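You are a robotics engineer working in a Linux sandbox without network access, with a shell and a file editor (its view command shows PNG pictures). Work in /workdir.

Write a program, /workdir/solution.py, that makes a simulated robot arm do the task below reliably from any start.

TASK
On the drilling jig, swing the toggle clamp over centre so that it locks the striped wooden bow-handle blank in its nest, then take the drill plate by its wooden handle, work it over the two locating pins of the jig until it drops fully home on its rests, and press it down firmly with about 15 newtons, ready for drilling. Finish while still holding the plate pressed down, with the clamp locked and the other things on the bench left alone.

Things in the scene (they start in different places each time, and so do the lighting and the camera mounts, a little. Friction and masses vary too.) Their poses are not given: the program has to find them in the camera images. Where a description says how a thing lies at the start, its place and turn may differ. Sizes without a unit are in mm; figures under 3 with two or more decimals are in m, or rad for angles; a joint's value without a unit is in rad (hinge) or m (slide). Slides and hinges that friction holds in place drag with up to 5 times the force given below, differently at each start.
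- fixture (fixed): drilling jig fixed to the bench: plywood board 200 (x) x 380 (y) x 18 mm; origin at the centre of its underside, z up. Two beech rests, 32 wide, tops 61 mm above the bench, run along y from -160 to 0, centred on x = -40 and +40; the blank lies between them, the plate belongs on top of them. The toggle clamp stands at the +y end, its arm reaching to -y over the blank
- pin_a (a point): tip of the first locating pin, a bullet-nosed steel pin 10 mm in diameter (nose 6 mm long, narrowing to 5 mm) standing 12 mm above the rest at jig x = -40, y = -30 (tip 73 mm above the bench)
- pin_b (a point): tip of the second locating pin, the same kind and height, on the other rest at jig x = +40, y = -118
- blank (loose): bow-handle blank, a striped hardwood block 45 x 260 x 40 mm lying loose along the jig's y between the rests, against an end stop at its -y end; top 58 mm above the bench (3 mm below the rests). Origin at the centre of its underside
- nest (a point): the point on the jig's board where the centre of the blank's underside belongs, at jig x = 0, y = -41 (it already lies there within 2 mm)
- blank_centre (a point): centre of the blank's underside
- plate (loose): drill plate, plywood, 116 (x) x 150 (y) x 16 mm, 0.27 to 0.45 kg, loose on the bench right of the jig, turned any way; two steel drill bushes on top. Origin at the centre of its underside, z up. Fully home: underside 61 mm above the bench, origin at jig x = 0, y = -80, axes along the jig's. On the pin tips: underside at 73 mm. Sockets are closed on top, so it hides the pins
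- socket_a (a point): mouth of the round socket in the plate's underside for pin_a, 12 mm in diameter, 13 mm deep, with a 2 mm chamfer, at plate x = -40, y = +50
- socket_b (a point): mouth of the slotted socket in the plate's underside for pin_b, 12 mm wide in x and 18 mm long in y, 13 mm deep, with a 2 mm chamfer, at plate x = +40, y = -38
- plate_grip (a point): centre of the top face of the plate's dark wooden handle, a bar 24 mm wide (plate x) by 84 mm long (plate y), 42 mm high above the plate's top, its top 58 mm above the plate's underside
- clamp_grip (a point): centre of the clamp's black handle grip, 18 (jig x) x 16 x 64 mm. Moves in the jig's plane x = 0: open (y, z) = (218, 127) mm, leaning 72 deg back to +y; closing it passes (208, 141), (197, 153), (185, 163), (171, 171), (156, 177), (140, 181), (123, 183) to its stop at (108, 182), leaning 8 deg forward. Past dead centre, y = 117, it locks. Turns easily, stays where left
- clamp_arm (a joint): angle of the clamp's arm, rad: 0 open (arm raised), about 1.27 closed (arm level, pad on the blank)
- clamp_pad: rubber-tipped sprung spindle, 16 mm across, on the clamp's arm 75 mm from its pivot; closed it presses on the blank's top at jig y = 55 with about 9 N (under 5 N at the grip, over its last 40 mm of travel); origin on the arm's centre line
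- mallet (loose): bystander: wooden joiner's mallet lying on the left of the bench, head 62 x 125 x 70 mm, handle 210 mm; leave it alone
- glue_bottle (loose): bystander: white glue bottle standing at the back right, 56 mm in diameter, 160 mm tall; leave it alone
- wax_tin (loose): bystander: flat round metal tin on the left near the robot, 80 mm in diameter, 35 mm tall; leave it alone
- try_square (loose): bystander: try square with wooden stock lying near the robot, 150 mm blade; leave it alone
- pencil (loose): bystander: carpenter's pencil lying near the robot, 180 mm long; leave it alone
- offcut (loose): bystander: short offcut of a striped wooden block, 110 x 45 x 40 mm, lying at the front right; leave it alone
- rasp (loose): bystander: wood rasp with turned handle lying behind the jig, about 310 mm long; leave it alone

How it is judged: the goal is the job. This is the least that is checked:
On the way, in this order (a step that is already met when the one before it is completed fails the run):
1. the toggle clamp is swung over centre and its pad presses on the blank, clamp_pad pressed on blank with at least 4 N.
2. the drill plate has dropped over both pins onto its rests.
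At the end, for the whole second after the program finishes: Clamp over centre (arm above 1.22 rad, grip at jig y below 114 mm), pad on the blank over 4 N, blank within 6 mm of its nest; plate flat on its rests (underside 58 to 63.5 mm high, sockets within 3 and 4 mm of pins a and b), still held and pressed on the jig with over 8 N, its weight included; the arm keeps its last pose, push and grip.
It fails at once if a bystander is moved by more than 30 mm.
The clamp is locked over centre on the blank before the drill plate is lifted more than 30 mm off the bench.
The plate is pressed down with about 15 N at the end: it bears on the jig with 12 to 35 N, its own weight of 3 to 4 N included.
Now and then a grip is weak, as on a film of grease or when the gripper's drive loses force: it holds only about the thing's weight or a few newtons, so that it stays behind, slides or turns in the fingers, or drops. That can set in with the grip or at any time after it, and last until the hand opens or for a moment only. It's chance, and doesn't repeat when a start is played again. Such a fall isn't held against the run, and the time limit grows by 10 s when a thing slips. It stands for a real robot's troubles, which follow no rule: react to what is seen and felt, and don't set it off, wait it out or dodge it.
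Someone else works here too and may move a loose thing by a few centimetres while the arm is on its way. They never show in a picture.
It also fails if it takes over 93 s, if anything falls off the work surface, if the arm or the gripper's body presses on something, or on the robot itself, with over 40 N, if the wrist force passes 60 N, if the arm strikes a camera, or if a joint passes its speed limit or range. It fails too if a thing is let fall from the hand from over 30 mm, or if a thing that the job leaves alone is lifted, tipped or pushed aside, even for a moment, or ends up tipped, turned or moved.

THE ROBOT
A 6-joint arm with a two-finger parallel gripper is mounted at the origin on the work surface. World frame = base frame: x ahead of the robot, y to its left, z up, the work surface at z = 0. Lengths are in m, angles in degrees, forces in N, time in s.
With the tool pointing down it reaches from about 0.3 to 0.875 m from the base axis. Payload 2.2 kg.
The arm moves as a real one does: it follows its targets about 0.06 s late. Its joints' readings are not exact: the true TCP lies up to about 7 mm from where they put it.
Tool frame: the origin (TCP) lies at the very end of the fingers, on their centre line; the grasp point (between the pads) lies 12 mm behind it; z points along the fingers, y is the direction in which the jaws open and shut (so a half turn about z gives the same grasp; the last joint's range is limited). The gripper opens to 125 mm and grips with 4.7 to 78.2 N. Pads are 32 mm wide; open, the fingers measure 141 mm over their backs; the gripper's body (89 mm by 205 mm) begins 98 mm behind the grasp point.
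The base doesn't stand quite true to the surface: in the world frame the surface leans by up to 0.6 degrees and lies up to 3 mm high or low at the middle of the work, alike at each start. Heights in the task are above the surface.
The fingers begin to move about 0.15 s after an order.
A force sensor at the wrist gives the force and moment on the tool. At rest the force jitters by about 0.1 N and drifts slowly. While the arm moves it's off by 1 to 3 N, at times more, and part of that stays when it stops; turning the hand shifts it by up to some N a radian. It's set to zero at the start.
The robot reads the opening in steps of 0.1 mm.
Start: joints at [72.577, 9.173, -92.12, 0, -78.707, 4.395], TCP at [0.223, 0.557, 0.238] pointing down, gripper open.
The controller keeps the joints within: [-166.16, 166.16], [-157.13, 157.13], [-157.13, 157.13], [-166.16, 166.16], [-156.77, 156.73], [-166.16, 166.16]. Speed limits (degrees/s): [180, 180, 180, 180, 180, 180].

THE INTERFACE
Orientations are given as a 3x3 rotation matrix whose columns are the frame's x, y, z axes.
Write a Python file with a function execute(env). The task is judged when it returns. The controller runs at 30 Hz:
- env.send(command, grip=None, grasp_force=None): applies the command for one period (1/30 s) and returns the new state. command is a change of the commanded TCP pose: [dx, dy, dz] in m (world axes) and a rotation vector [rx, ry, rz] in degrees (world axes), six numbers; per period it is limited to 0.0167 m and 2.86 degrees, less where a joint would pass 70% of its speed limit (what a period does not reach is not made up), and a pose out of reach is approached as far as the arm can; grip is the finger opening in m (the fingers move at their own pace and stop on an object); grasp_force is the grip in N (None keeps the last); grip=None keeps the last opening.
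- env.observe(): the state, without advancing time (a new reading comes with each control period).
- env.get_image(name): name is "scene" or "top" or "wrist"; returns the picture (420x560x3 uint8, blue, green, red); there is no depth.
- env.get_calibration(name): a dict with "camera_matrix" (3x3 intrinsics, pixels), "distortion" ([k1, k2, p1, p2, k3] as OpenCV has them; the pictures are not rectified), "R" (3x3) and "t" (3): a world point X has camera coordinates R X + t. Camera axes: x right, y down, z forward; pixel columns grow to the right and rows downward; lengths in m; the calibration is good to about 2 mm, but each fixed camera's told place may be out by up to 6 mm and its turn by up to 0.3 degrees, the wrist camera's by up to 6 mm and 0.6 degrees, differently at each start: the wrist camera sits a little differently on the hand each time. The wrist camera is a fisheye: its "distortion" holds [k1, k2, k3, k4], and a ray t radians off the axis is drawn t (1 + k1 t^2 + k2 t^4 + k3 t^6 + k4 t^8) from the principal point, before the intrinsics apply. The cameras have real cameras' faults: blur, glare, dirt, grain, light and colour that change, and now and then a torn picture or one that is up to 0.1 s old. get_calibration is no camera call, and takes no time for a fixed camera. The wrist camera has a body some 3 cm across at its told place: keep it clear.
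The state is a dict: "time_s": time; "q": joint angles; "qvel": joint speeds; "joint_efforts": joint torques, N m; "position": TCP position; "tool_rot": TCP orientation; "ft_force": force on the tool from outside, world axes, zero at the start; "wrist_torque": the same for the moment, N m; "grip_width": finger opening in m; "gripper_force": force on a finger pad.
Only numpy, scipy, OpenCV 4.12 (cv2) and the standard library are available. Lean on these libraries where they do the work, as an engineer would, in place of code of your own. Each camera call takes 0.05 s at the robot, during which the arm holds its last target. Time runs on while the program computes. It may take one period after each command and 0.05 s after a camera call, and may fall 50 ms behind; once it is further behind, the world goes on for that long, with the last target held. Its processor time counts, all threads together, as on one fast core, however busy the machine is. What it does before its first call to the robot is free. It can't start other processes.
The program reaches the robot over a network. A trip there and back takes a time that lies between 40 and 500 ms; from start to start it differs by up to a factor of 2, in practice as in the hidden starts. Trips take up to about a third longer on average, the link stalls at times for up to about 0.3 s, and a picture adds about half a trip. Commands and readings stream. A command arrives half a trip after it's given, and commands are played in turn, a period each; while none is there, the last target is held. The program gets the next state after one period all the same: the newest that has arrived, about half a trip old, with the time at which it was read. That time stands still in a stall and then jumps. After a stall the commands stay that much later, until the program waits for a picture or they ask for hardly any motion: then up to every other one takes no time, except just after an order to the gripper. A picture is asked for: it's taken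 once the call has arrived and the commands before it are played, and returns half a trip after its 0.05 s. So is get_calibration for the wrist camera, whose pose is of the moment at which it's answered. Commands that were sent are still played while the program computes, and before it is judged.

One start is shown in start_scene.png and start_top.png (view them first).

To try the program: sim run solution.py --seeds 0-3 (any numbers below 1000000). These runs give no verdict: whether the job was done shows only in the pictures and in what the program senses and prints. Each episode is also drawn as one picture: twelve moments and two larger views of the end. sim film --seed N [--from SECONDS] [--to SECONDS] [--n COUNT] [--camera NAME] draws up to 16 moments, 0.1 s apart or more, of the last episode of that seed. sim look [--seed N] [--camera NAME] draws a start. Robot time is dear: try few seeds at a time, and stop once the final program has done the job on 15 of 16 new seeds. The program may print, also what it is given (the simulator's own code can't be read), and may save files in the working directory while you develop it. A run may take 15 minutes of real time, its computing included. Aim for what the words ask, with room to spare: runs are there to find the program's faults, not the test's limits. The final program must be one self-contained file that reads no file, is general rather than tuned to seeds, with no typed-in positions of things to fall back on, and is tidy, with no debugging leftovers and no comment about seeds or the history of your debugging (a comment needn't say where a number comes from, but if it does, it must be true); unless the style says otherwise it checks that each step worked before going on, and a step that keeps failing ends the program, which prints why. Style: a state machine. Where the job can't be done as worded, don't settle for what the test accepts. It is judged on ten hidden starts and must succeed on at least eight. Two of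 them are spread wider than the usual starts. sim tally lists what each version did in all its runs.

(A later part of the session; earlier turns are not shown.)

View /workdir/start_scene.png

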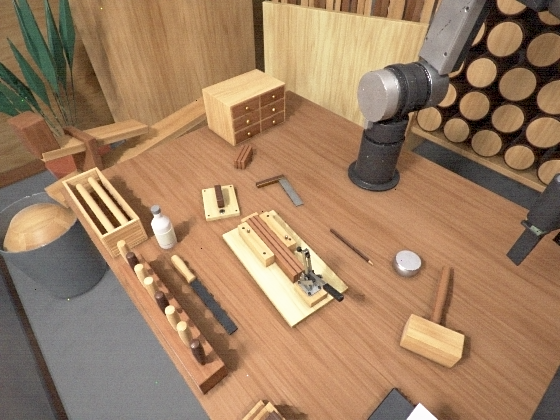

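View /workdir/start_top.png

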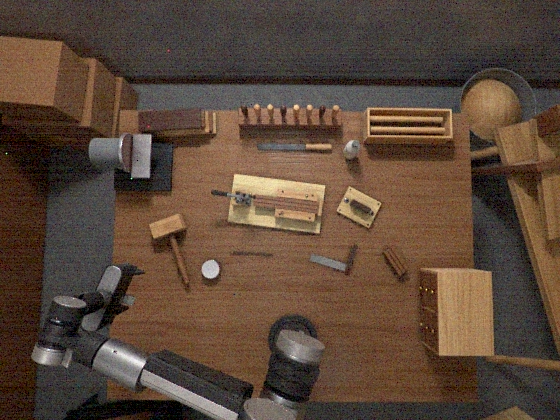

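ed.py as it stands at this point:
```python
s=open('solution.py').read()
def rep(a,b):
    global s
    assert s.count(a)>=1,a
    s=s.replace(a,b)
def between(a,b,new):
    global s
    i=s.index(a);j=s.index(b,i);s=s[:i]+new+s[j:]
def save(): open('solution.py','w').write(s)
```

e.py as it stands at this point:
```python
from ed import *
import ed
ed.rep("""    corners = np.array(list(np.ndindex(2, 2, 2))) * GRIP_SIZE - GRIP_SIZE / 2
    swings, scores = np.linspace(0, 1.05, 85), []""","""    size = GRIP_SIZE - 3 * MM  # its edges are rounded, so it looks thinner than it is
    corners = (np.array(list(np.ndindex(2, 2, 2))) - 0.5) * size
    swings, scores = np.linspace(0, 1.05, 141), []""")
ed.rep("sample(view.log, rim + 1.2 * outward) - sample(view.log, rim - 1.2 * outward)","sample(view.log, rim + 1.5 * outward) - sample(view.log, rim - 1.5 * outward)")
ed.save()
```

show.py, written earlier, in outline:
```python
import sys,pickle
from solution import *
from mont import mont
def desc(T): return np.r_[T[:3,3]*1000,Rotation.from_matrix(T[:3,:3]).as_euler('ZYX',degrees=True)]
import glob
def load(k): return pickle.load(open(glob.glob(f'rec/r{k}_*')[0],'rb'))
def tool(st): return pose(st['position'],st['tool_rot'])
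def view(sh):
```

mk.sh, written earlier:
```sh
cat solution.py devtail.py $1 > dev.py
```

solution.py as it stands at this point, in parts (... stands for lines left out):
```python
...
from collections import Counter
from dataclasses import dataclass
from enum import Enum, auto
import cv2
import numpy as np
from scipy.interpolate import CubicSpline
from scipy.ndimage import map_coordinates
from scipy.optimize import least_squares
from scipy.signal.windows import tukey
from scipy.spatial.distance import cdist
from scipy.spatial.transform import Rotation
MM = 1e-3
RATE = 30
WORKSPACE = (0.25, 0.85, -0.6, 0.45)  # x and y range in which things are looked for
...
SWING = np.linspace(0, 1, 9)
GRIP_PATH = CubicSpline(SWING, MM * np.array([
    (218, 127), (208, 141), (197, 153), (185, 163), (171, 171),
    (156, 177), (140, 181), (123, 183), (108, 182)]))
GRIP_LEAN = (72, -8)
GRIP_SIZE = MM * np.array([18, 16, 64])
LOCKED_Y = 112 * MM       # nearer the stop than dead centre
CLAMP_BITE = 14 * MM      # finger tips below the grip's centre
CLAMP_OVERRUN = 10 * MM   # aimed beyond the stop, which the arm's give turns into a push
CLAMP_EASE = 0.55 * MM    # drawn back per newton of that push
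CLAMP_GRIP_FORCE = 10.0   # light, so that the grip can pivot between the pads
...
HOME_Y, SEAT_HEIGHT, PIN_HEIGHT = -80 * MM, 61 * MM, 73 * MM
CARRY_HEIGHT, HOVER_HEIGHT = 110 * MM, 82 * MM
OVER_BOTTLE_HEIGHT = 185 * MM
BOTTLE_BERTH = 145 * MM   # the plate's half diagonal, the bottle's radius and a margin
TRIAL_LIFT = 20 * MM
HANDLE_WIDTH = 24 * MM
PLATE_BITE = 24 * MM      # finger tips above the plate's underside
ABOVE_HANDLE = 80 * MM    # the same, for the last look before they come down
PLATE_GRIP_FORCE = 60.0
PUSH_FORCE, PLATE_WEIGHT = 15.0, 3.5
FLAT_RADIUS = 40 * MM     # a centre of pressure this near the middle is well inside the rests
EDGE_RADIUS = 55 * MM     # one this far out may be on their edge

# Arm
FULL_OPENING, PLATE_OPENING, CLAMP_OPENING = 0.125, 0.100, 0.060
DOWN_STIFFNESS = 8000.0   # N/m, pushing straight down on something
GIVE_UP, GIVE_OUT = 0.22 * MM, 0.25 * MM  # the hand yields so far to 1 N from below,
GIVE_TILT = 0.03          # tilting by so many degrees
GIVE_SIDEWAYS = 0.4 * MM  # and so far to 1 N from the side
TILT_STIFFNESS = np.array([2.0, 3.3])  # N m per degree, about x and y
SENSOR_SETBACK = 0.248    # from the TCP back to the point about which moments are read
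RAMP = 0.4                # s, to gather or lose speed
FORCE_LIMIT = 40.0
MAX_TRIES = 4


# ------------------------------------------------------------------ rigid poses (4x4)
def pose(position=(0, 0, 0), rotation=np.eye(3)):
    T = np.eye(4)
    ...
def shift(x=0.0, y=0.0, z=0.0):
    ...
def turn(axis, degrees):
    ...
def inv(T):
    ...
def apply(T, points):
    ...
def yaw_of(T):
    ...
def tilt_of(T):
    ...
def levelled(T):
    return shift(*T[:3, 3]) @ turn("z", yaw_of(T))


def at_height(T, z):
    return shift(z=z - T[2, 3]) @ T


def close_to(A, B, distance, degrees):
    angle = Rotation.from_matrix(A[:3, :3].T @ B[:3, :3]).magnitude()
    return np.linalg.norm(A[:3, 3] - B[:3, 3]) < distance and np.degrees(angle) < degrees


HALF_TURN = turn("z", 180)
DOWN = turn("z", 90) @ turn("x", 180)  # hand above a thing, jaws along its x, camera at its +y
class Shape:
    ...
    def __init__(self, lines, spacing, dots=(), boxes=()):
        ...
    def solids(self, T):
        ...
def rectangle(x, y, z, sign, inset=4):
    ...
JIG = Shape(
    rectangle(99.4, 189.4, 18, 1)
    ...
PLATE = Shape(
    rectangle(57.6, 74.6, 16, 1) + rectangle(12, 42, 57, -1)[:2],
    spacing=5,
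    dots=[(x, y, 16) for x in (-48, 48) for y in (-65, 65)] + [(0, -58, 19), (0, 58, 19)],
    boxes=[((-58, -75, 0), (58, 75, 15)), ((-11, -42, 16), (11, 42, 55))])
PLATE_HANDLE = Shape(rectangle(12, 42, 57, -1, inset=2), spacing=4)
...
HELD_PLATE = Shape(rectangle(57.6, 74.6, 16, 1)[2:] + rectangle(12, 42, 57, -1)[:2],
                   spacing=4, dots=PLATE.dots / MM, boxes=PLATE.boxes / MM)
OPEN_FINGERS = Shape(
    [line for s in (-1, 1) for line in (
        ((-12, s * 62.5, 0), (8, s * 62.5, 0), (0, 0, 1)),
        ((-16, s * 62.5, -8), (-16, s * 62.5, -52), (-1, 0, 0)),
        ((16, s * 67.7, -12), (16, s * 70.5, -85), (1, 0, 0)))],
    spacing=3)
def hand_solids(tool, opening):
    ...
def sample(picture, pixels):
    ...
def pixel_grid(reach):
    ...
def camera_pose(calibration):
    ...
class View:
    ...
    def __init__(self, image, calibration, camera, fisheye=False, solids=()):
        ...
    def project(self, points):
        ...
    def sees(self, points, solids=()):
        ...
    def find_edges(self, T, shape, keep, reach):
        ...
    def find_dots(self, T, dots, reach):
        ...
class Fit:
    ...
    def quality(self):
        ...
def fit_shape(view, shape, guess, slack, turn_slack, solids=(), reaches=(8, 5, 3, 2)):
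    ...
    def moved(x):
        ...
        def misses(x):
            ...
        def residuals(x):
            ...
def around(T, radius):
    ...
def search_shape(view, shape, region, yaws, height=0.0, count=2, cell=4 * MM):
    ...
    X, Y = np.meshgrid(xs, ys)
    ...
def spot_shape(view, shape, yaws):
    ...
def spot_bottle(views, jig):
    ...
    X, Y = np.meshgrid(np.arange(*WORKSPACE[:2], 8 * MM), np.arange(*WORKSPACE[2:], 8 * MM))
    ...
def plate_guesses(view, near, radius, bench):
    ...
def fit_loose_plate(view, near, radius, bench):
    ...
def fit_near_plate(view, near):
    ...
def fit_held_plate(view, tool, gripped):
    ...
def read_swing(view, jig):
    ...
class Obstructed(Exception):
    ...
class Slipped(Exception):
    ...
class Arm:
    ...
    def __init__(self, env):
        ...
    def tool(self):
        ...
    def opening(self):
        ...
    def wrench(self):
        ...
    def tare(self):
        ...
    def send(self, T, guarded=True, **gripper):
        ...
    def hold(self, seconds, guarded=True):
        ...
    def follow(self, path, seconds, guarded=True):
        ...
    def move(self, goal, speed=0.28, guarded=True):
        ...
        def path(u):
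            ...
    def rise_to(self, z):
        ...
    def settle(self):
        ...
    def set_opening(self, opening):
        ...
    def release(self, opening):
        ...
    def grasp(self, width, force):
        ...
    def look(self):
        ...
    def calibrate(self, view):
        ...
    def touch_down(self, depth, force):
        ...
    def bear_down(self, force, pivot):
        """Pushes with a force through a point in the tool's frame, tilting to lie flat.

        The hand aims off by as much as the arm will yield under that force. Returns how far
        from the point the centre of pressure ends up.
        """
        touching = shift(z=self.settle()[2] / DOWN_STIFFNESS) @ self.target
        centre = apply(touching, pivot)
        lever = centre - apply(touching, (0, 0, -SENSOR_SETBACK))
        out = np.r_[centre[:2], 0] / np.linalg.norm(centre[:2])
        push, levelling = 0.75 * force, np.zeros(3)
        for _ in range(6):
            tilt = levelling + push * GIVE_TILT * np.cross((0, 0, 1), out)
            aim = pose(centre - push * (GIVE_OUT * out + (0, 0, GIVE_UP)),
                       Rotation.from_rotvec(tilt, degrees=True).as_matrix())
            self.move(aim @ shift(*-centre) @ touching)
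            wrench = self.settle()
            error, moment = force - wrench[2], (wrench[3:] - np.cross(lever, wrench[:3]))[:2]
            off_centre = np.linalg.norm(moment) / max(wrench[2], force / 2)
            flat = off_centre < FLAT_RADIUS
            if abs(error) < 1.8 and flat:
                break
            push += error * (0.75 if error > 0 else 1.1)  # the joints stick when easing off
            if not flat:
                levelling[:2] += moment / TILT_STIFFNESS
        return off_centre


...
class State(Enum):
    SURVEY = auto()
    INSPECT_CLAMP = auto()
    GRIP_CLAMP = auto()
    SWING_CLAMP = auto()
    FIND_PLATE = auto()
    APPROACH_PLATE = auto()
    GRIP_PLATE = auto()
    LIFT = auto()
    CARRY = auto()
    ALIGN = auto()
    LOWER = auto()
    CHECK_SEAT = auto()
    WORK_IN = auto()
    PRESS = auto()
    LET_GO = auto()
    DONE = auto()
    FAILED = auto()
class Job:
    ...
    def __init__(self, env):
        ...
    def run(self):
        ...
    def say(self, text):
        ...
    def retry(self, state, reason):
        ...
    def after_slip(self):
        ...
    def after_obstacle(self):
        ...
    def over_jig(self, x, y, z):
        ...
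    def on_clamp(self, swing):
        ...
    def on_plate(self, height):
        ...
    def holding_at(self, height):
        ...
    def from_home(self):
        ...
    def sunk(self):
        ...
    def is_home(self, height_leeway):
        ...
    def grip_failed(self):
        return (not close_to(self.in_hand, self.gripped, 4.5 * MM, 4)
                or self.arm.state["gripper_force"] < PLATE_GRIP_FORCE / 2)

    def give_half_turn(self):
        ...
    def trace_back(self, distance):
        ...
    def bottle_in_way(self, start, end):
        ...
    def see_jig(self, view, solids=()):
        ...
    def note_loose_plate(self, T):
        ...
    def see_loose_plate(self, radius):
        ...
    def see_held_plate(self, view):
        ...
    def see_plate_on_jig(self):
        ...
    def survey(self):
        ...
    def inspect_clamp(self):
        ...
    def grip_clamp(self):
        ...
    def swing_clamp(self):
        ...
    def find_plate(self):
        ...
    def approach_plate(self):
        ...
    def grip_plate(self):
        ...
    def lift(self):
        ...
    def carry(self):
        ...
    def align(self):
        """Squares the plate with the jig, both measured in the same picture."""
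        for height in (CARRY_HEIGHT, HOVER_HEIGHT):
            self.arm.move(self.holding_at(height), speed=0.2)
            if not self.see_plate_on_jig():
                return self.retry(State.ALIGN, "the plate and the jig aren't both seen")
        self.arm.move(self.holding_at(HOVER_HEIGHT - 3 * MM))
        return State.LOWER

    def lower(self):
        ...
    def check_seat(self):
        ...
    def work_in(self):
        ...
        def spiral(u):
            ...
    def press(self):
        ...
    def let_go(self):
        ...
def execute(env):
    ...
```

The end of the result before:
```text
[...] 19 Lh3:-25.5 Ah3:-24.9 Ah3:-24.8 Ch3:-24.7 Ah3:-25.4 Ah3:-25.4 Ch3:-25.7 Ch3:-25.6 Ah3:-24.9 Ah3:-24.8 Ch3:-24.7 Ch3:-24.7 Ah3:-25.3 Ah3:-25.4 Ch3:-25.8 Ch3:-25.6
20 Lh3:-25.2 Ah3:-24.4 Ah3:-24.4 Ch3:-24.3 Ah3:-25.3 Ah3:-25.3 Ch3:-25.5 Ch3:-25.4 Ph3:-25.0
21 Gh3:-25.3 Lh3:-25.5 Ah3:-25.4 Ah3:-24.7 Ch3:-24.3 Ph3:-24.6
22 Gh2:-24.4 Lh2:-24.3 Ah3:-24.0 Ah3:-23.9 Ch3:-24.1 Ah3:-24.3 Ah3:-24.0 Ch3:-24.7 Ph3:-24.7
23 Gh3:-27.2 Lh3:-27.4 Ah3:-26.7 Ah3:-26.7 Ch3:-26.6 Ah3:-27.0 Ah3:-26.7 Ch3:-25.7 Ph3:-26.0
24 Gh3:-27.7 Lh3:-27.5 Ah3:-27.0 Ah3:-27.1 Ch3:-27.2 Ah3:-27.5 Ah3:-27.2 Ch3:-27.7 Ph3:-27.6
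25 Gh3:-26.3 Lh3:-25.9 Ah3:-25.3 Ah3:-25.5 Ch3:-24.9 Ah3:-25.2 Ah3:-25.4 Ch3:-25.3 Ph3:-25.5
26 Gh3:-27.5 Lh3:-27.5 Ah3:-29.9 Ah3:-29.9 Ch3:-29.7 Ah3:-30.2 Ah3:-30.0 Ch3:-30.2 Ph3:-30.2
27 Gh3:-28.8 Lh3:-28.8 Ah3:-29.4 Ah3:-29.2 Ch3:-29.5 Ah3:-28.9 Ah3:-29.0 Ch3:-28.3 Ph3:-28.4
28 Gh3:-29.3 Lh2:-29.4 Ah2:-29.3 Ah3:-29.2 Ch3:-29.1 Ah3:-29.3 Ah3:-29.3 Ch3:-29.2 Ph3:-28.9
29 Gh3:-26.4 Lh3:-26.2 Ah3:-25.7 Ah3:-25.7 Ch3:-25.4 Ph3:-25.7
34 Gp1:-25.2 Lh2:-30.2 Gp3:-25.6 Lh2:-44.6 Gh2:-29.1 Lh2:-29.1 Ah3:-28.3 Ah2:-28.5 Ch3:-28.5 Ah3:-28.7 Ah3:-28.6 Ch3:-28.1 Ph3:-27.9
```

```bash
cd /workdir && cat > e.py <<'EOF'
import ed
ed.rep("PLATE_GRIP_FORCE = 60.0\n","PLATE_GRIP_FORCE = 60.0\nSLIDE_LIMIT = 6.5 * MM    # in the fingers; less may be only the camera's error in depth\n")
ed.rep("close_to(self.in_hand, self.gripped, 4.5 * MM, 4)","close_to(self.in_hand, self.gripped, SLIDE_LIMIT, 4)")
ed.save()
EOF
python3 e.py && python3 -m pyflakes solution.py; diff final2.py solution.py; sim film --seed 300 --from 24.5 --to 28 --n 8 --camera wrist
```

```bash
cd /workdir && sim run solution.py --seeds 400-407 2>&1 | tail -120
```

```text
46a47
> SLIDE_LIMIT = 6.5 * MM    # in the fingers; less may be only the camera's error in depth
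704c705
<         return (not close_to(self.in_hand, self.gripped, 4.5 * MM, 4)
---
>         return (not close_to(self.in_hand, self.gripped, SLIDE_LIMIT, 4)
picture: /workdir/pics/part_4_300.png
```

```text
seed 400: ran (72.13 s, 2.73 s of it while the program computed)
  peaks (forces smoothed over 0.04 s; joint_speed as a share of its limit): {'wrist_N': 18.7, 'joint_speed': 0.42}
  printed:
     17.8 s  clamp locked: its grip is seen at y = 109 mm
     27.6 s  the grip gave way as the plate was lifted
     41.0 s  plate lowered: (2.8, -0.3, 10.4) mm from home
     41.0 s  the plate won't go home this way round
     48.4 s  plate lowered: (2.2, -0.2, 12.3) mm from home
     65.7 s  plate lowered: (0.2, -0.7, 0.8) mm from home
     70.7 s  done: the plate is home and bears on the jig with 17.5 N
seed 401: ran (45.73 s, 1.02 s of it while the program computed)
  peaks (forces smoothed over 0.04 s; joint_speed as a share of its limit): {'wrist_N': 20.97, 'joint_speed': 0.3}; upsets: ['plate was moved 19 mm at 23.0 s']
  printed:
     18.7 s  clamp locked: its grip is seen at y = 109 mm
     38.9 s  plate lowered: (1.1, -0.5, 0.1) mm from home
     44.2 s  done: the plate is home and bears on the jig with 19.7 N
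seed 402: ran (40.79 s, 1.02 s of it while the program computed)
  peaks (forces smoothed over 0.04 s; joint_speed as a share of its limit): {'wrist_N': 19.66, 'joint_speed': 0.31}; upsets: ['plate was moved 20 mm at 19.1 s']
  printed:
     17.0 s  clamp locked: its grip is seen at y = 108 mm
     34.7 s  plate lowered: (1.9, -0.9, -0.1) mm from home
     39.3 s  done: the plate is home and bears on the jig with 18.9 N
seed 403: ran (46.15 s, 1.18 s of it while the program computed)
  peaks (forces smoothed over 0.04 s; joint_speed as a share of its limit): {'wrist_N': 19.65, 'joint_speed': 0.28}; upsets: ['plate was moved 28 mm at 21.8 s']
  printed:
     19.1 s  clamp locked: its grip is seen at y = 108 mm
     39.2 s  plate lowered: (1.0, -0.4, 0.3) mm from home
     44.5 s  done: the plate is home and bears on the jig with 20.0 N
seed 404: ran (52.78 s, 1.7 s of it while the program computed)
  peaks (forces smoothed over 0.04 s; joint_speed as a share of its limit): {'wrist_N': 18.81, 'joint_speed': 0.42}; upsets: ['plate was moved 27 mm at 22.6 s']
  printed:
     19.0 s  clamp locked: its grip is seen at y = 107 mm
     35.9 s  plate lowered: (3.0, 0.4, 11.4) mm from home
     35.9 s  the plate won't go home this way round
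     45.9 s  plate lowered: (0.6, -0.0, -1.1) mm from home
     51.2 s  done: the plate is home and bears on the jig with 20.0 N
seed 405: ran (42.53 s, 0.99 s of it while the program computed)
  peaks (forces smoothed over 0.04 s; joint_speed as a share of its limit): {'wrist_N': 17.59, 'joint_speed': 0.3}
  printed:
     19.0 s  clamp locked: its grip is seen at y = 109 mm
     37.5 s  plate lowered: (1.8, -1.0, -1.0) mm from home
     41.0 s  done: the plate is home and bears on the jig with 19.8 N
seed 406: ran (42.8 s, 0.97 s of it while the program computed)
  peaks (forces smoothed over 0.04 s; joint_speed as a share of its limit): {'wrist_N': 19.06, 'joint_speed': 0.46}
  printed:
     19.0 s  clamp locked: its grip is seen at y = 108 mm
     36.9 s  plate lowered: (1.6, -0.4, 0.6) mm from home
     41.2 s  done: the plate is home and bears on the jig with 19.6 N
seed 407: ran (44.15 s, 0.97 s of it while the program computed)
  peaks (forces smoothed over 0.04 s; joint_speed as a share of its limit): {'wrist_N': 22.04, 'joint_speed': 0.29}
  printed:
     19.2 s  clamp locked: its grip is seen at y = 108 mm
     37.9 s  plate lowered: (0.8, -0.3, -1.7) mm from home
     42.5 s  done: the plate is home and bears on the jig with 17.8 N
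seed 400 drawn, picture: /workdir/pics/film_70_400.png
seed 401 drawn, picture: /workdir/pics/film_70_401.png
seed 402 drawn, picture: /workdir/pics/film_70_402.png
seed 403 drawn, picture: /workdir/pics/film_70_403.png
seed 404 drawn, picture: /workdir/pics/film_70_404.png
seed 405 drawn, picture: /workdir/pics/film_70_405.png
seed 406 drawn, picture: /workdir/pics/film_70_406.png
seed 407 drawn, picture: /workdir/pics/film_70_407.png
8 run
```

```bash
cd /workdir && sim film --seed 400 --from 40 --to 66 --n 16 --camera wrist; sh mk.sh && sim run dev.py --seeds 400 2>&1 | tail -30; ls -t rec | head -1
```

View /workdir/pics/part_4_300.png

```text
picture: /workdir/pics/part_5_400.png
seed 400: ran (48.53 s, 2.26 s of it while the program computed)
  peaks (forces smoothed over 0.04 s; joint_speed as a share of its limit): {'wrist_N': 18.88, 'joint_speed': 0.41}
  printed:
     17.8 s  clamp locked: its grip is seen at y = 109 mm
     34.1 s  plate lowered: (4.0, -0.7, 11.0) mm from home
     34.1 s  the plate won't go home this way round
     42.2 s  plate lowered: (0.2, -0.7, 0.7) mm from home
     45.9 s  done: the plate is home and bears on the jig with 18.7 N
    after: Fz 18.6..18.8 F [-6.66  0.16 18.67] cop [  6.09 -19.42] home [ 0.26 -0.55  0.14 -0.33  0.47  0.91] inhand [  -0.01    0.39  -24.57 -179.91    0.     -0.  ]
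    survey@0.1 inspect_clamp@0.1 grip_clamp@4.6 swing_clamp@9.2 inspect_clamp@15.8 find_plate@17.8 approach_plate@20.4 grip_plate@22.5 lift@26.0 carry@27.2 align@29.5 lower@31.7 check_seat@33.5 carry@34.1 align@37.4 lower@39.6 check_seat@41.7 press@42.2 bottle (array([ 0.76, -0.32]), array([0.02, 0.05]))
    rec/r35_10702.pkl
seed 400 drawn, picture: /workdir/pics/film_71_400.png
1 run
r35_10702.pkl
```

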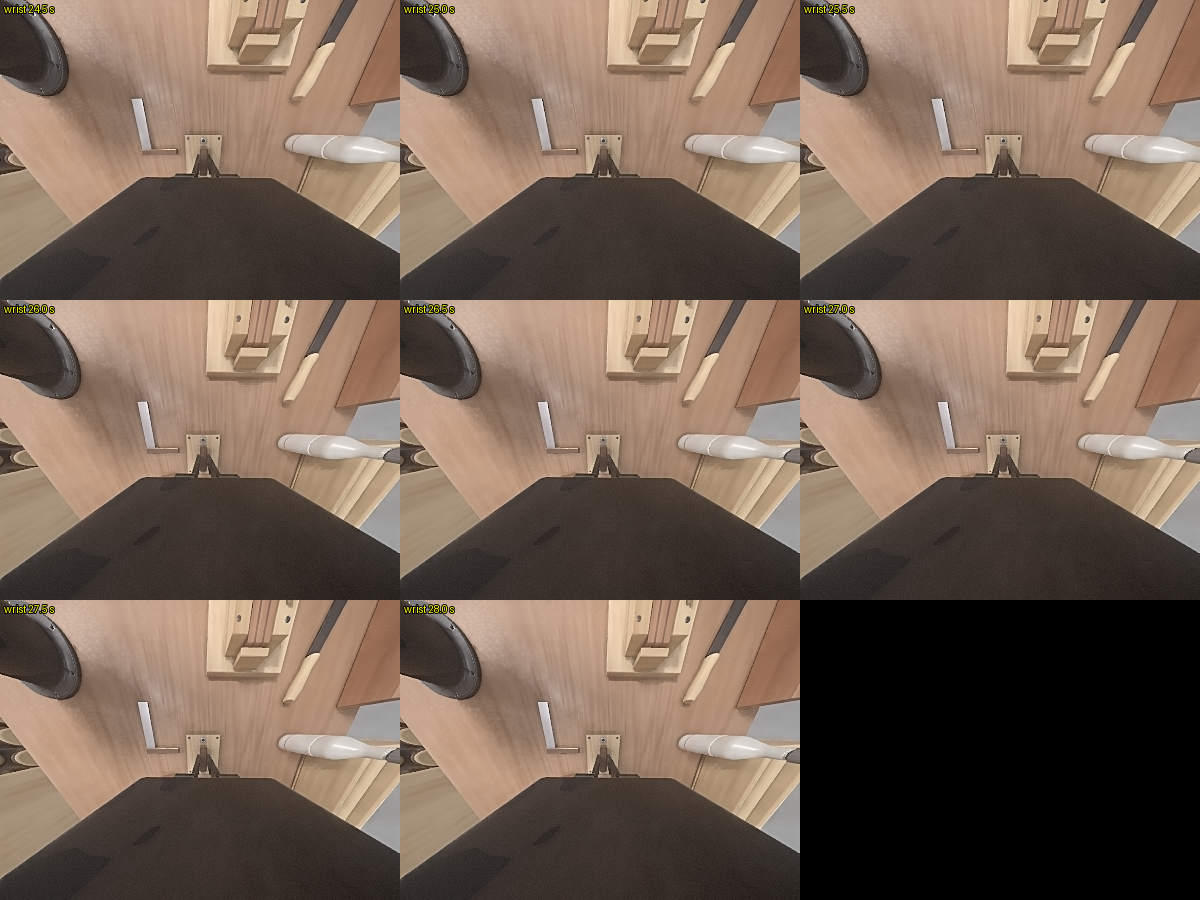

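View /workdir/pics/part_5_400.png

```bash
cd /workdir && python3 show.py 35 fits | awk '$3>29'; python3 show.py 35 log 31 46 4
```

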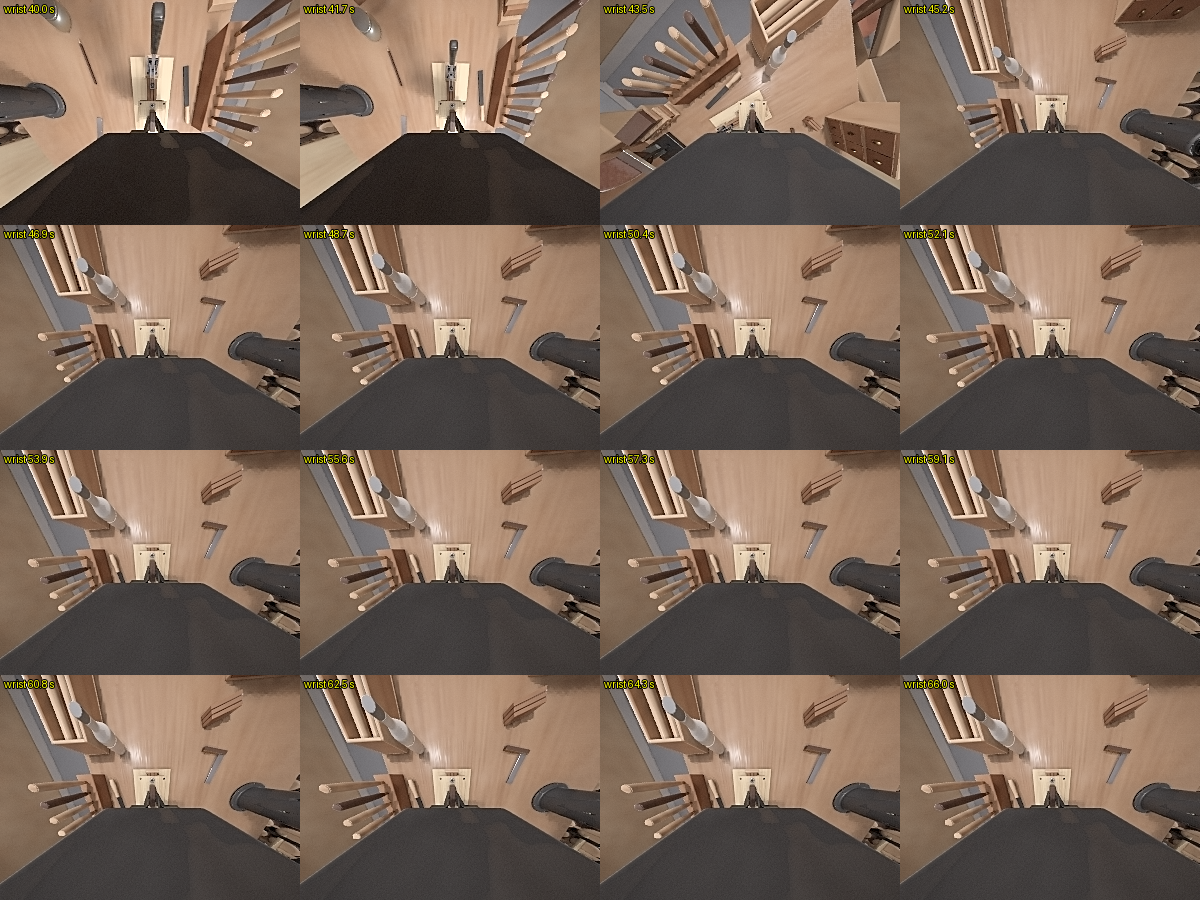

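```text
10 align 30.5 held [597.15 -88.96 106.38  -1.99  -0.07   0.  ] rel [ -0.42  -0.37 -24.61  -0.04  -0.02   0.01] 0.53 3
10 align 30.5 jig [599.42  -8.6   -4.66  -1.6    0.1    0.04] rel [  -0.98   80.03 -135.65    0.35    0.14    0.04] 0.89 0
11 align 31.5 held [598.14 -88.88  77.38  -1.72  -0.04   0.04] rel [ -0.53  -0.2  -24.34  -0.18  -0.02   0.  ] 0.63 3
11 align 31.5 jig [600.47  -8.9   -3.43  -1.62   0.11   0.09] rel [  -0.37   79.77 -105.21   -0.08    0.13    0.05] 0.89 0
12 check_seat 34.1 held [601.06 -89.76  66.86  -1.41  -0.16   0.07] rel [ -0.33  -0.27 -24.13  -0.01  -0.02   0.  ] 0.74 3
12 check_seat 34.1 jig [599.35  -8.72  -4.91  -1.71   0.13   0.16] rel [ -4.2   80.62 -95.98  -0.3    0.27   0.1 ] 0.91 0
13 align 38.2 held [596.66 -89.79 104.69  -0.63   0.24   0.15] rel [   1.05    0.31  -24.5  -178.97   -0.     -0.  ] 0.51 2
13 align 38.2 held [596.64 -89.8  104.4   -0.62   0.24   0.15] rel [   1.07    0.32  -24.79 -178.96    0.     -0.01] 0.51 2
13 align 38.2 held [596.65 -89.78 104.08  -0.64   0.24   0.15] rel [   1.06    0.3   -25.11 -178.98    0.     -0.01] 0.51 2
13 align 38.2 held [596.66 -89.79 104.69  -0.63   0.24   0.15] rel [   1.05    0.31  -24.5  -178.97   -0.     -0.  ] 0.51 2
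13 align 38.2 jig [601.24  -6.95  -6.87  -1.76   0.13   0.16] rel [  -1.6   -82.34 -136.27  179.9    -0.12    0.01] 1.0 0
14 align 39.2 held [599.77 -87.06  74.67  -2.09   0.3    0.17] rel [   0.71    0.17  -24.41 -179.31   -0.     -0.  ] 0.7 3
14 align 39.2 jig [600.94  -6.82  -6.06  -1.72   0.13   0.16] rel [   3.    -79.78 -105.39 -178.93   -0.17   -0.01] 1.0 0
15 check_seat 42.2 held [598.53 -87.83  55.09  -2.05   0.55   0.1 ] rel [   0.08    0.21  -24.79 -179.82    0.     -0.  ] 0.78 3
15 check_seat 42.2 jig [600.61  -7.02  -6.38  -1.71   0.13   0.18] rel [   0.56  -80.52  -86.41 -179.48   -0.42    0.07] 1.0 0
16 press 45.4 held [598.65 -87.67  54.62  -2.04   0.6    1.1 ] rel [  -0.01    0.39  -24.57 -179.91    0.     -0.  ] 0.78 3
16 press 45.4 jig [600.67  -6.94  -6.25  -1.72   0.13   0.19] rel [   0.34  -79.17  -86.99 -179.57   -0.46   -0.92] 1.0 0
align 31.02 [597.8  -88.29 101.89] [-0.28 -0.4   7.9 ] [-0.64  0.45 -4.13] [ 0.04  0.24 -0.01] 23.8 59.9
align 31.15 [597.8  -88.29 101.89] [-0.88 -0.53 -1.65] [-0.5  -0.14 -4.98] [0.01 0.08 0.01] 23.8 59.9
align 31.59 [597.93 -88.36 101.64] [ 0.47 -0.31 -0.05] [-0.1   0.06 -3.87] [ 0.04  0.03 -0.  ] 23.8 59.9
align 31.7 [598.83 -88.78 100.04] [-0.2   0.07  1.8 ] [ 0.04  0.01 -3.46] [ 0.02 -0.    0.  ] 23.8 59.9
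lower 31.84 [598.96 -88.85  99.79] [-0.34  0.39  1.74] [-0.55  0.09 -3.07] [ 0.05  0.08 -0.01] 23.8 59.9
lower 32.15 [598.96 -88.85  99.79] [ 0.89 -0.2   0.31] [ 0.   -0.03 -3.46] [ 0.01 -0.    0.  ] 23.8 59.9
lower 32.29 [598.96 -88.85  98.99] [ 0.95 -0.19  1.13] [-0.07  0.06 -3.39] [ 0.01 -0.    0.  ] 23.8 59.9
lower 32.44 [598.96 -88.85  97.39] [ 0.9  -0.18  2.56] [-0.05  0.02 -3.58] [0.02 0.02 0.  ] 23.8 59.9
lower 32.58 [598.96 -88.85  96.28] [ 1.37 -0.22  2.79] [-0.24 -0.16 -3.61] [ 0.02  0.04 -0.  ] 23.8 59.9
lower 32.72 [598.96 -88.85  95.25] [ 2.18 -0.28  2.64] [-0.01  0.03 -3.56] [ 0.02  0.01 -0.02] 23.8 59.9
lower 32.85 [598.96 -88.85  93.98] [ 1.78 -0.16  2.44] [-0.21  0.11 -3.57] [0.01 0.01 0.01] 23.8 59.9
lower 32.98 [598.96 -88.85  92.44] [ 1.26 -0.14  2.9 ] [-0.27  0.13 -3.46] [ 0.01  0.03 -0.  ] 23.8 59.9
lower 33.1 [598.96 -88.85  91.3 ] [ 1.26 -0.12  2.72] [-0.02  0.2  -3.47] [ 0.01  0.02 -0.  ] 23.8 59.9
lower 33.25 [598.96 -88.85  89.9 ] [ 0.79 -0.29  2.2 ] [ 0.04 -0.2  -3.54] [0.01 0.03 0.01] 23.8 59.9
lower 33.37 [598.96 -88.85  88.36] [ 1.04 -0.29  2.91] [ 0.38 -0.01 -3.43] [ 0.02  0.01 -0.01] 23.8 59.9
lower 33.48 [598.96 -88.85  87.77] [ 1.67 -0.49  3.32] [-0.93  0.27  3.08] [0.04 0.23 0.01] 23.8 59.9
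check_seat 33.65 [598.96 -88.85  87.76] [ 2.28 -0.65  3.24] [-2.31  0.51 10.73] [0.19 0.64 0.01] 23.8 59.9
check_seat 33.77 [598.96 -88.85  87.76] [ 2.37 -0.67  3.23] [-2.4   0.53 11.16] [0.17 0.7  0.02] 23.8 59.9
carry 34.23 [598.96 -88.85  90.81] [ 2.37 -0.67  0.19] [-2.36  0.44 11.27] [0.18 0.67 0.01] 23.8 59.9
carry 34.36 [598.96 -88.85 108.38] [  2.37  -0.67 -17.38] [-2.29  0.3  10.74] [0.17 0.68 0.02] 23.8 59.9
carry 34.45 [598.96 -88.85 125.95] [ -0.05  -0.18 -34.2 ] [ 1.38  0.17 -6.37] [ 0.01 -0.21 -0.01] 23.8 59.9
carry 34.61 [598.96 -88.85 128.99] [ -0.09  -0.15 -11.84] [ 0.32  0.   -3.01] [ 0.   -0.05 -0.01] 23.8 59.9
carry 34.73 [598.94 -88.85 128.99] [ 5.38 -0.59  2.54] [ 2.46 -0.31 -0.46] [-0.02 -0.34 -0.  ] 23.8 59.9
carry 34.88 [598.86 -88.87 128.99] [ 1.17 -0.17  0.86] [-0.    0.14 -3.62] [0.01 0.01 0.  ] 23.8 59.9
carry 35.01 [598.75 -88.9  128.99] [ 1.11 -0.09  0.67] [-0.14  0.41 -3.93] [0.01 0.05 0.02] 23.8 59.9
carry 35.15 [598.64 -88.92 128.99] [ 1.34 -0.09  0.76] [ 0.76 -0.3  -2.81] [ 0.02 -0.06  0.  ] 23.8 59.9
carry 35.28 [598.53 -88.95 128.99] [ 0.7  -0.05  0.15] [ 0.19 -0.07 -3.44] [ 0.03  0.   -0.  ] 23.8 59.9
carry 35.42 [598.42 -88.98 128.99] [ 0.45 -0.29 -0.09] [ 0.05  0.12 -3.48] [-0.    0.    0.01] 23.8 59.9
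carry 35.54 [598.3  -89.   128.99] [ 0.48 -0.42 -0.32] [ 0.22 -0.35 -3.82] [ 0.01 -0.    0.01] 23.8 59.9
carry 35.68 [598.19 -89.03 128.99] [ 0.45 -0.6  -0.27] [ 0.1   0.34 -3.61] [ 0.01 -0.01 -0.01] 23.8 59.9
carry 35.83 [598.08 -89.06 128.99] [ 0.45 -0.79 -0.26] [-0.19  0.62 -3.85] [-0.01 -0.01 -0.02] 23.8 59.9
carry 35.91 [597.97 -89.09 128.99] [ 0.55 -0.89 -0.26] [-0.33 -0.41 -3.99] [ 0.01  0.01 -0.01] 23.8 59.9
carry 36.06 [597.85 -89.11 128.99] [ 0.67 -1.03 -0.22] [-0.05  0.04 -4.  ] [ 0.01 -0.02 -0.01] 23.8 59.9
carry 36.2 [597.74 -89.14 128.99] [ 0.78 -1.12 -0.2 ] [-0.35 -0.33 -3.12] [-0.   -0.01  0.  ] 23.8 59.9
carry 36.33 [597.63 -89.17 128.99] [ 0.88 -1.14 -0.21] [-0.59 -0.61 -3.79] [ 0.   -0.    0.02] 23.8 59.9
carry 36.49 [597.52 -89.19 128.99] [ 1.   -1.11 -0.2 ] [-0.35  0.06 -4.25] [ 0.01 -0.    0.  ] 23.8 59.9
carry 36.59 [597.4  -89.22 128.99] [ 0.79 -1.06 -0.2 ] [-1.12 -0.31 -3.71] [-0.02  0.02  0.02] 23.8 59.9
carry 36.75 [597.29 -89.25 128.99] [ 0.58 -1.01 -0.19] [-0.73 -0.08 -4.01] [ 0.   -0.    0.01] 23.8 59.9
carry 36.88 [597.18 -89.27 128.99] [ 0.35 -0.96 -0.37] [-0.61  0.57 -3.17] [0.01 0.01 0.02] 23.8 59.9
carry 37.0 [597.07 -89.3  128.99] [ 0.23 -0.92 -0.49] [-0.99  0.1  -3.31] [-0.01  0.01 -0.  ] 23.8 59.9
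carry 37.14 [596.97 -89.33 128.99] [ 0.1  -0.5  -0.63] [-1.61  0.21 -3.61] [0.01 0.01 0.01] 23.8 59.9
carry 37.27 [596.92 -89.34 128.99] [ 0.08 -0.16 -0.67] [-0.76  0.41 -3.86] [ 0.01 -0.    0.  ] 23.8 59.9
align 37.41 [596.91 -89.34 128.99] [-0.01 -0.23 -0.73] [-0.28  0.34 -3.64] [-0.01  0.01 -0.02] 23.8 59.9
align 37.55 [596.91 -89.34 128.99] [-0.02 -0.21 -0.75] [-0.78  0.04 -3.61] [ 0.01 -0.   -0.02] 23.8 59.9
align 37.67 [596.91 -89.34 128.99] [ 0.45 -0.16 -0.36] [-0.71  0.3  -3.66] [-0.01  0.01  0.01] 23.8 59.9
align 37.82 [596.91 -89.34 128.99] [ 0.71 -0.21  0.  ] [-0.79  0.32 -3.5 ] [-0.    0.    0.02] 23.8 59.9
align 38.31 [596.93 -89.32 128.82] [ 0.91 -0.25  0.38] [-0.83  0.25 -3.58] [-0.02  0.    0.02] 23.8 59.9
align 38.42 [597.69 -88.75 121.67] [ 0.15 -0.82  7.54] [-0.87  0.24 -3.58] [ 0.01 -0.    0.  ] 23.8 59.9
align 38.57 [599.29 -87.54 106.73] [-1.1  -2.05 21.58] [-2.11  0.31 -2.03] [0.01 0.17 0.01] 23.8 59.9
align 38.72 [600.05 -86.97  99.57] [ 1.63 -2.76 14.89] [-0.21 -0.28 -2.38] [-0.06 -0.1   0.01] 23.8 59.9
align 38.85 [600.07 -86.95  99.4 ] [-2.02 -0.81 -1.04] [-1.18  0.32 -5.91] [0.05 0.11 0.01] 23.8 59.9
align 38.99 [600.07 -86.95  99.4 ] [ 0.71 -0.48 -0.73] [ 0.03  0.42 -2.53] [ 0.   -0.12  0.02] 23.8 59.9
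align 39.42 [599.9  -86.95  98.75] [ 0.82 -0.03  0.49] [-0.6   0.34 -3.36] [-0.03  0.01  0.  ] 23.8 59.9
align 39.56 [599.49 -86.95  97.18] [ 1.16 -0.03  2.01] [-0.92  0.17 -3.58] [-0.03  0.01 -0.02] 23.8 59.9
lower 39.68 [599.48 -86.94  97.12] [ 2.23 -0.09  2.03] [-0.72  0.21 -3.5 ] [ 0.   -0.03  0.01] 23.8 59.9
lower 40.0 [599.48 -86.94  97.12] [ 1.54 -0.18  0.96] [-0.92  0.31 -3.68] [-0.01  0.02  0.  ] 23.8 59.9
lower 40.14 [599.48 -86.94  95.92] [ 1.16 -0.15  1.68] [-0.94  0.4  -3.3 ] [ 0.    0.02 -0.01] 23.8 59.9
lower 40.27 [599.48 -86.94  94.32] [ 1.15 -0.15  2.97] [-1.07  0.44 -3.03] [-0.    0.02  0.  ] 23.8 59.9
lower 40.38 [599.48 -86.94  92.72] [ 1.07 -0.15  2.99] [-0.64  0.32 -3.38] [-0.   -0.    0.02] 23.8 59.9
lower 40.53 [599.48 -86.94  91.12] [ 0.83 -0.13  2.42] [-0.88  0.16 -3.26] [-0.    0.01  0.01] 23.8 59.9
lower 40.67 [599.48 -86.94  89.52] [ 0.9  -0.14  2.49] [-1.12  0.34 -3.47] [-0.01  0.01  0.  ] 23.8 59.9
lower 40.79 [599.48 -86.94  87.92] [ 0.75 -0.21  2.77] [-1.22 -0.05 -3.23] [-0.01  0.12  0.03] 23.8 59.9
lower 40.92 [599.48 -86.94  86.32] [ 0.22 -0.24  2.66] [-1.99 -0.01 -2.5 ] [-0.01  0.41  0.08] 23.8 59.9
lower 41.08 [599.48 -86.94  84.72] [-0.33 -0.31  2.4 ] [-3.63 -0.23 -1.69] [-0.04  0.82  0.17] 23.8 59.9
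lower 41.16 [599.48 -86.94  83.12] [-0.65 -0.33  2.99] [-4.49 -0.24 -2.29] [-0.14  1.04  0.2 ] 23.8 59.9
lower 41.34 [599.48 -86.94  81.52] [-0.87 -0.41  2.03] [-5.49 -0.53 -2.47] [-0.21  1.39  0.27] 23.8 59.9
lower 41.48 [599.48 -86.94  79.92] [-0.89 -0.44  2.14] [-6.3  -0.66 -2.33] [-0.2   1.63  0.34] 23.8 59.9
lower 41.61 [599.48 -86.94  78.32] [-0.89 -0.5   2.32] [-6.34 -0.97  0.68] [-0.05  1.81  0.33] 23.8 59.9
check_seat 41.72 [599.48 -86.94  76.72] [-0.8  -0.53  3.72] [-7.57 -0.83  4.85] [0.24 2.25 0.39] 23.8 59.9
check_seat 41.88 [599.48 -86.94  76.72] [-0.73 -0.63  3.4 ] [-9.34 -1.29 11.84] [0.67 2.9  0.43] 23.8 59.9
press 42.28 [599.48 -86.94  76.72] [-0.63 -0.73  3.16] [-10.65  -1.72  14.01] [0.69 2.93 0.44] 23.8 60.0
press 42.58 [599.48 -86.94  76.72] [-0.63 -0.73  3.16] [-10.7   -1.61  13.96] [0.71 2.93 0.45] 23.8 60.0
press 42.72 [599.48 -86.94  76.72] [-0.63 -0.73  3.16] [-10.66  -1.56  14.01] [0.69 2.96 0.43] 23.8 60.0
press 42.88 [597.85 -86.71  76.3 ] [ 1.   -0.96  3.59] [-10.65  -1.65  14.01] [0.71 2.96 0.43] 23.8 60.0
press 43.0 [596.22 -86.47  75.87] [ 2.63 -1.2   4.01] [-10.68  -1.67  14.22] [0.71 2.94 0.43] 23.8 60.0
press 43.32 [596.22 -86.47  75.87] [ 2.61 -1.32  3.83] [-8.85 -2.16 14.11] [0.49 2.28 0.41] 23.8 60.0
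press 43.46 [596.22 -86.47  75.87] [ 2.62 -1.32  3.82] [-8.81 -2.18 14.15] [0.52 2.29 0.4 ] 23.8 60.0
press 43.59 [596.16 -86.59  75.81] [ 2.67 -1.2   3.88] [-8.88 -2.32 14.07] [0.54 2.27 0.41] 23.8 60.0
press 43.71 [596.1  -86.71  75.75] [ 2.74 -1.08  3.95] [-8.75 -2.23 13.92] [0.54 2.27 0.39] 23.8 60.0
press 44.01 [596.1  -86.71  75.75] [ 2.78 -1.17  3.44] [-6.96 -2.39 14.83] [0.38 1.82 0.39] 23.8 60.0
press 44.14 [596.1  -86.71  75.75] [ 2.78 -1.17  3.44] [-6.99 -2.33 14.81] [0.4  1.83 0.37] 23.8 60.0
press 44.28 [596.11 -86.83  75.74] [ 2.78 -1.05  3.44] [-6.91 -2.33 14.79] [0.37 1.83 0.37] 23.8 60.0
press 44.41 [596.12 -86.95  75.74] [ 2.77 -0.92  3.44] [-6.82 -2.82 14.39] [0.09 1.77 0.32] 23.8 60.0
press 44.72 [596.12 -86.95  75.74] [ 2.77 -0.82  3.45] [-7.64  0.48 15.13] [-0.19  1.78  0.33] 23.8 60.0
press 44.87 [596.12 -86.95  75.74] [ 2.77 -0.82  3.45] [-7.58  0.37 15.12] [-0.22  1.78  0.31] 23.8 60.0
press 45.0 [596.12 -86.95  75.74] [ 2.77 -0.82  3.45] [-7.63  0.36 14.93] [-0.22  1.79  0.31] 23.8 60.0
press 45.45 [596.12 -86.95  75.74] [ 2.77 -0.82  3.45] [-7.7   0.44 15.05] [-0.23  1.77  0.31] 23.8 60.0
press 45.77 [596.12 -86.95  75.74] [ 2.77 -0.82  3.45] [-7.65  0.48 15.01] [-0.21  1.78  0.32] 23.8 60.0
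after 45.9 [596.12 -86.95  75.74] [ 2.78 -0.82  3.45] [-7.7   0.46 14.97] [-0.21  1.78  0.32] 23.8 60.0
```

```bash
cd /workdir && cat > t20.py <<'EOF'
from show import *
rows=[]
for k in list(range(4,12))+[13,16,17,18]+list(range(21,30))+[34,35]:
    R=load(k);L=R['log']
    i=0
    while i<len(L):
        if L[i][0]!='lower': i+=1;continue
        j=i
        while j<len(L) and L[j][0]=='lower': j+=1
        t0=L[i][1]['time_s']
        sh=[n for n,s in enumerate(R['shots']) if s[0]=='align' and s[3]['time_s']<t0][-1]
        P=[f for f in R['fits'] if f[0]==sh and f[1] in('held','plate')][-1][3];J=[f for f in R['fits'] if f[0]==sh and f[1]=='jig'][-1][3]
        ih=inv(tool(R['shots'][sh][3]))@P;H=inv(J@shift(0,HOME_Y,SEAT_HEIGHT))
        d=np.array([desc(H@tool(l[1])@ih) for l in L[i:j]]);F=np.array([l[1]['ft_force'] for l in L[i:j]]);F=F-F[6:10].mean(0)
        tg=desc(H@L[j-1][2]@ih)
        n=np.argmin(abs(d[:,2]-14));m=np.argmin(abs(d[:,2]-3))
        seat=d[-1,2]<5
        print(k,'pre',d[n,:2],'tgt',tg[:2],'end z %.1f'%d[-1,2],('F@3mm %s at %s'%(F[m],d[m,:2])) if seat else '', 'reach %.2f'%np.linalg.norm(J[:2,3]))
        rows.append(np.r_[d[n,:2],F[m,:2] if seat else (np.nan,np.nan)]);i=j
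rows=np.array(rows);print(np.nanmean(rows,0),np.nanstd(rows,0))
EOF
python3 t20.py
```

```text
4 pre [ 1.11 -0.53] tgt [ 0.   -0.07] end z 2.0 F@3mm [-2.18  0.85  1.  ] at [ 0.33 -0.24] reach 0.59
5 pre [ 1.46 -0.02] tgt [ 0.02 -0.03] end z 13.5  reach 0.55
5 pre [ 1.26 -0.03] tgt [ 0.06 -0.08] end z 3.3 F@3mm [-1.14 -0.83  6.87] at [ 1.   -0.25] reach 0.55
6 pre [ 1.29 -0.33] tgt [ 0.05 -0.03] end z 0.7 F@3mm [-0.31 -0.39  0.61] at [ 0.86 -0.28] reach 0.52
7 pre [ 0.94 -0.21] tgt [ 0.02 -0.03] end z 13.3  reach 0.57
7 pre [1.52 0.01] tgt [ 0.04 -0.1 ] end z 2.3 F@3mm [-2.09 -0.04  0.44] at [ 0.39 -0.31] reach 0.57
8 pre [1.44 0.09] tgt [0.09 0.01] end z 1.0 F@3mm [ 0.25 -0.02  0.02] at [ 0.99 -0.13] reach 0.51
9 pre [2.06 0.19] tgt [ 0.07 -0.02] end z 0.9 F@3mm [-2.16 -5.07  1.06] at [ 0.45 -1.23] reach 0.58
10 pre [1.37 0.02] tgt [ 0.01 -0.01] end z 13.4  reach 0.54
10 pre [ 1.65 -0.14] tgt [ 0.04 -0.11] end z 2.1 F@3mm [-2.21 -5.59  0.88] at [ 0.08 -1.8 ] reach 0.54
13 pre [ 1.47 -0.3 ] tgt [ 0.   -0.04] end z 11.1  reach 0.51
13 pre [ 1.04 -0.3 ] tgt [ 0.02 -0.08] end z 1.4 F@3mm [0.01 0.11 0.05] at [ 0.87 -0.34] reach 0.51
16 pre [1.03 0.1 ] tgt [ 0.03 -0.04] end z -0.1 F@3mm [ 0.01 -0.05 -0.02] at [0.99 0.12] reach 0.55
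17 pre [ 1.58 -0.17] tgt [ 0.01 -0.04] end z -0.2 F@3mm [-0.38 -0.07  0.26] at [ 0.7  -0.17] reach 0.51
18 pre [ 0.99 -0.21] tgt [ 0.02 -0.04] end z 12.2  reach 0.57
18 pre [ 0.7  -0.14] tgt [ 0.04 -0.13] end z -0.4 F@3mm [-0.25 -0.02 -0.12] at [ 0.93 -0.2 ] reach 0.57
21 pre [ 1.23 -0.13] tgt [ 0.01 -0.09] end z 0.5 F@3mm [-1.07 -0.49  0.7 ] at [ 0.83 -0.37] reach 0.56
22 pre [1.1  0.04] tgt [ 0.02 -0.05] end z 12.5  reach 0.51
22 pre [1.2  0.07] tgt [ 0.05 -0.13] end z 1.1 F@3mm [-1.08  0.19 -0.11] at [ 0.48 -0.38] reach 0.51
23 pre [ 1.27 -0.2 ] tgt [ 0.01 -0.01] end z 12.0  reach 0.52
23 pre [ 1.5  -0.24] tgt [ 0.04 -0.06] end z -0.1 F@3mm [ 0.51  0.09 -0.1 ] at [ 1.   -0.26] reach 0.52
24 pre [ 1.33 -0.38] tgt [-0.   -0.06] end z 11.0  reach 0.57
24 pre [ 0.79 -0.36] tgt [ 0.   -0.17] end z -0.0 F@3mm [ 0.15 -0.04  0.15] at [ 0.86 -0.5 ] reach 0.57
25 pre [ 0.84 -0.21] tgt [ 0.01 -0.06] end z 10.8  reach 0.60
25 pre [1.51 0.05] tgt [ 0.02 -0.13] end z 0.8 F@3mm [ 0.22 -0.12  0.14] at [ 0.96 -0.18] reach 0.60
26 pre [ 1.68 -0.3 ] tgt [ 0.02 -0.06] end z 11.7  reach 0.46
26 pre [ 0.99 -0.27] tgt [ 0.05 -0.17] end z -0.9 F@3mm [-1.05  0.61  0.68] at [ 0.44 -0.23] reach 0.46
27 pre [ 1.05 -0.16] tgt [0.03 0.  ] end z 10.3  reach 0.52
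27 pre [ 1.45 -0.4 ] tgt [ 0.08 -0.09] end z -3.0 F@3mm [ 0.18 -0.33  0.16] at [ 1.06 -0.36] reach 0.51
28 pre [ 1.23 -0.4 ] tgt [ 0.02 -0.06] end z 8.6  reach 0.61
28 pre [ 1.3  -0.19] tgt [ 0.04 -0.16] end z -3.2 F@3mm [-2.03  0.1   1.15] at [ 0.35 -0.41] reach 0.61
29 pre [ 1.56 -0.5 ] tgt [ 0.01 -0.09] end z -1.4 F@3mm [-1.49 -0.46  0.53] at [ 0.23 -0.36] reach 0.46
34 pre [ 1.2  -0.54] tgt [ 0.02 -0.02] end z 10.0  reach 0.47
34 pre [ 1.23 -0.51] tgt [ 0.05 -0.07] end z -2.8 F@3mm [ 0.12 -0.24  0.38] at [ 0.72 -0.42] reach 0.47
35 pre [ 1.49 -0.06] tgt [ 0.02 -0.02] end z 9.3  reach 0.60
35 pre [ 0.83 -0.13] tgt [ 0.04 -0.06] end z 1.4 F@3mm [-5.36 -0.96  1.26] at [-1.   -0.53] reach 0.60
[ 1.27 -0.19 -0.97 -0.58] [0.28 0.19 1.32 1.55]
```

```bash
cd /workdir && cp solution.py final3.py && cat > e.py <<'EOF'
import ed
ed.rep("GIVE_SIDEWAYS = 0.4 * MM  # and so far to 1 N from the side\n","GIVE_SIDEWAYS = 0.4 * MM  # and so far to 1 N from the side\nSINKING_DRIFT = 1.5 * MM  # a slowly sinking hand rides about so far outward of its target\n")
ed.rep('''def close_to(A, B''','''def outward(point):
    """The level direction away from the robot's base."""
    return np.r_[point[:2], 0] / np.linalg.norm(point[:2])


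def close_to(A, B''')
ed.rep("out = np.r_[centre[:2], 0] / np.linalg.norm(centre[:2])","out = outward(centre)")
ed.rep("""        self.arm.move(self.holding_at(HOVER_HEIGHT - 3 * MM))
""","""        goal = self.holding_at(HOVER_HEIGHT - 3 * MM)
        self.arm.move(shift(*-SINKING_DRIFT * outward(goal[:3, 3])) @ goal)
""")
ed.save()
EOF
python3 e.py && python3 -m pyflakes solution.py; diff final3.py solution.py; sh mk.sh; sim run dev.py --seeds 400 2>&1 | tail; sed -i 's/\[34,35\]/[34,35,36]/' t20.py; python3 t20.py | tail -5
```

```text
57a58
> SINKING_DRIFT = 1.5 * MM  # a slowly sinking hand rides about so far outward of its target
104a106,110
> def outward(point):
>     """The level direction away from the robot's base."""
>     return np.r_[point[:2], 0] / np.linalg.norm(point[:2])
> 
> 
574c580
<         out = np.r_[centre[:2], 0] / np.linalg.norm(centre[:2])
---
>         out = outward(centre)
900c906,907
<         self.arm.move(self.holding_at(HOVER_HEIGHT - 3 * MM))
---
>         goal = self.holding_at(HOVER_HEIGHT - 3 * MM)
>         self.arm.move(shift(*-SINKING_DRIFT * outward(goal[:3, 3])) @ goal)
     17.8 s  clamp locked: its grip is seen at y = 109 mm
     33.7 s  plate lowered: (2.0, -0.2, 11.4) mm from home
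     33.7 s  the plate won't go home this way round
     42.0 s  plate lowered: (-0.3, -0.6, 1.0) mm from home
     45.6 s  done: the plate is home and bears on the jig with 17.5 N
    after: Fz 17.3..17.5 F [-5.04 -2.66 17.39] cop [2.42 1.37] home [ 0.2  -0.42  0.21 -0.82  0.48  0.91] inhand [ -0.32   0.1  -25.48 179.87   0.01  -0.  ]
    survey@0.1 inspect_clamp@0.1 grip_clamp@4.7 swing_clamp@9.2 inspect_clamp@15.7 find_plate@17.8 approach_plate@20.4 grip_plate@22.4 lift@26.0 carry@27.1 align@29.4 lower@31.6 check_seat@33.1 carry@33.7 align@37.0 lower@39.2 check_seat@41.5 press@42.0 bottle (array([ 0.76, -0.32]), array([0.02, 0.05]))
    rec/r36_12113.pkl
seed 400 drawn, picture: /workdir/pics/film_72_400.png
1 run
35 pre [ 1.49 -0.06] tgt [ 0.02 -0.02] end z 9.3  reach 0.60
35 pre [ 0.83 -0.13] tgt [ 0.04 -0.06] end z 1.4 F@3mm [-5.36 -0.96  1.26] at [-1.   -0.53] reach 0.60
36 pre [-0.58 -0.1 ] tgt [-1.47  0.16] end z 10.4  reach 0.60
36 pre [-0.36 -0.13] tgt [-1.45  0.12] end z 1.4 F@3mm [-3.32 -1.33  0.8 ] at [-1.72 -0.56] reach 0.60
[ 1.18 -0.19 -1.07 -0.61] [0.48 0.19 1.38 1.53]
```

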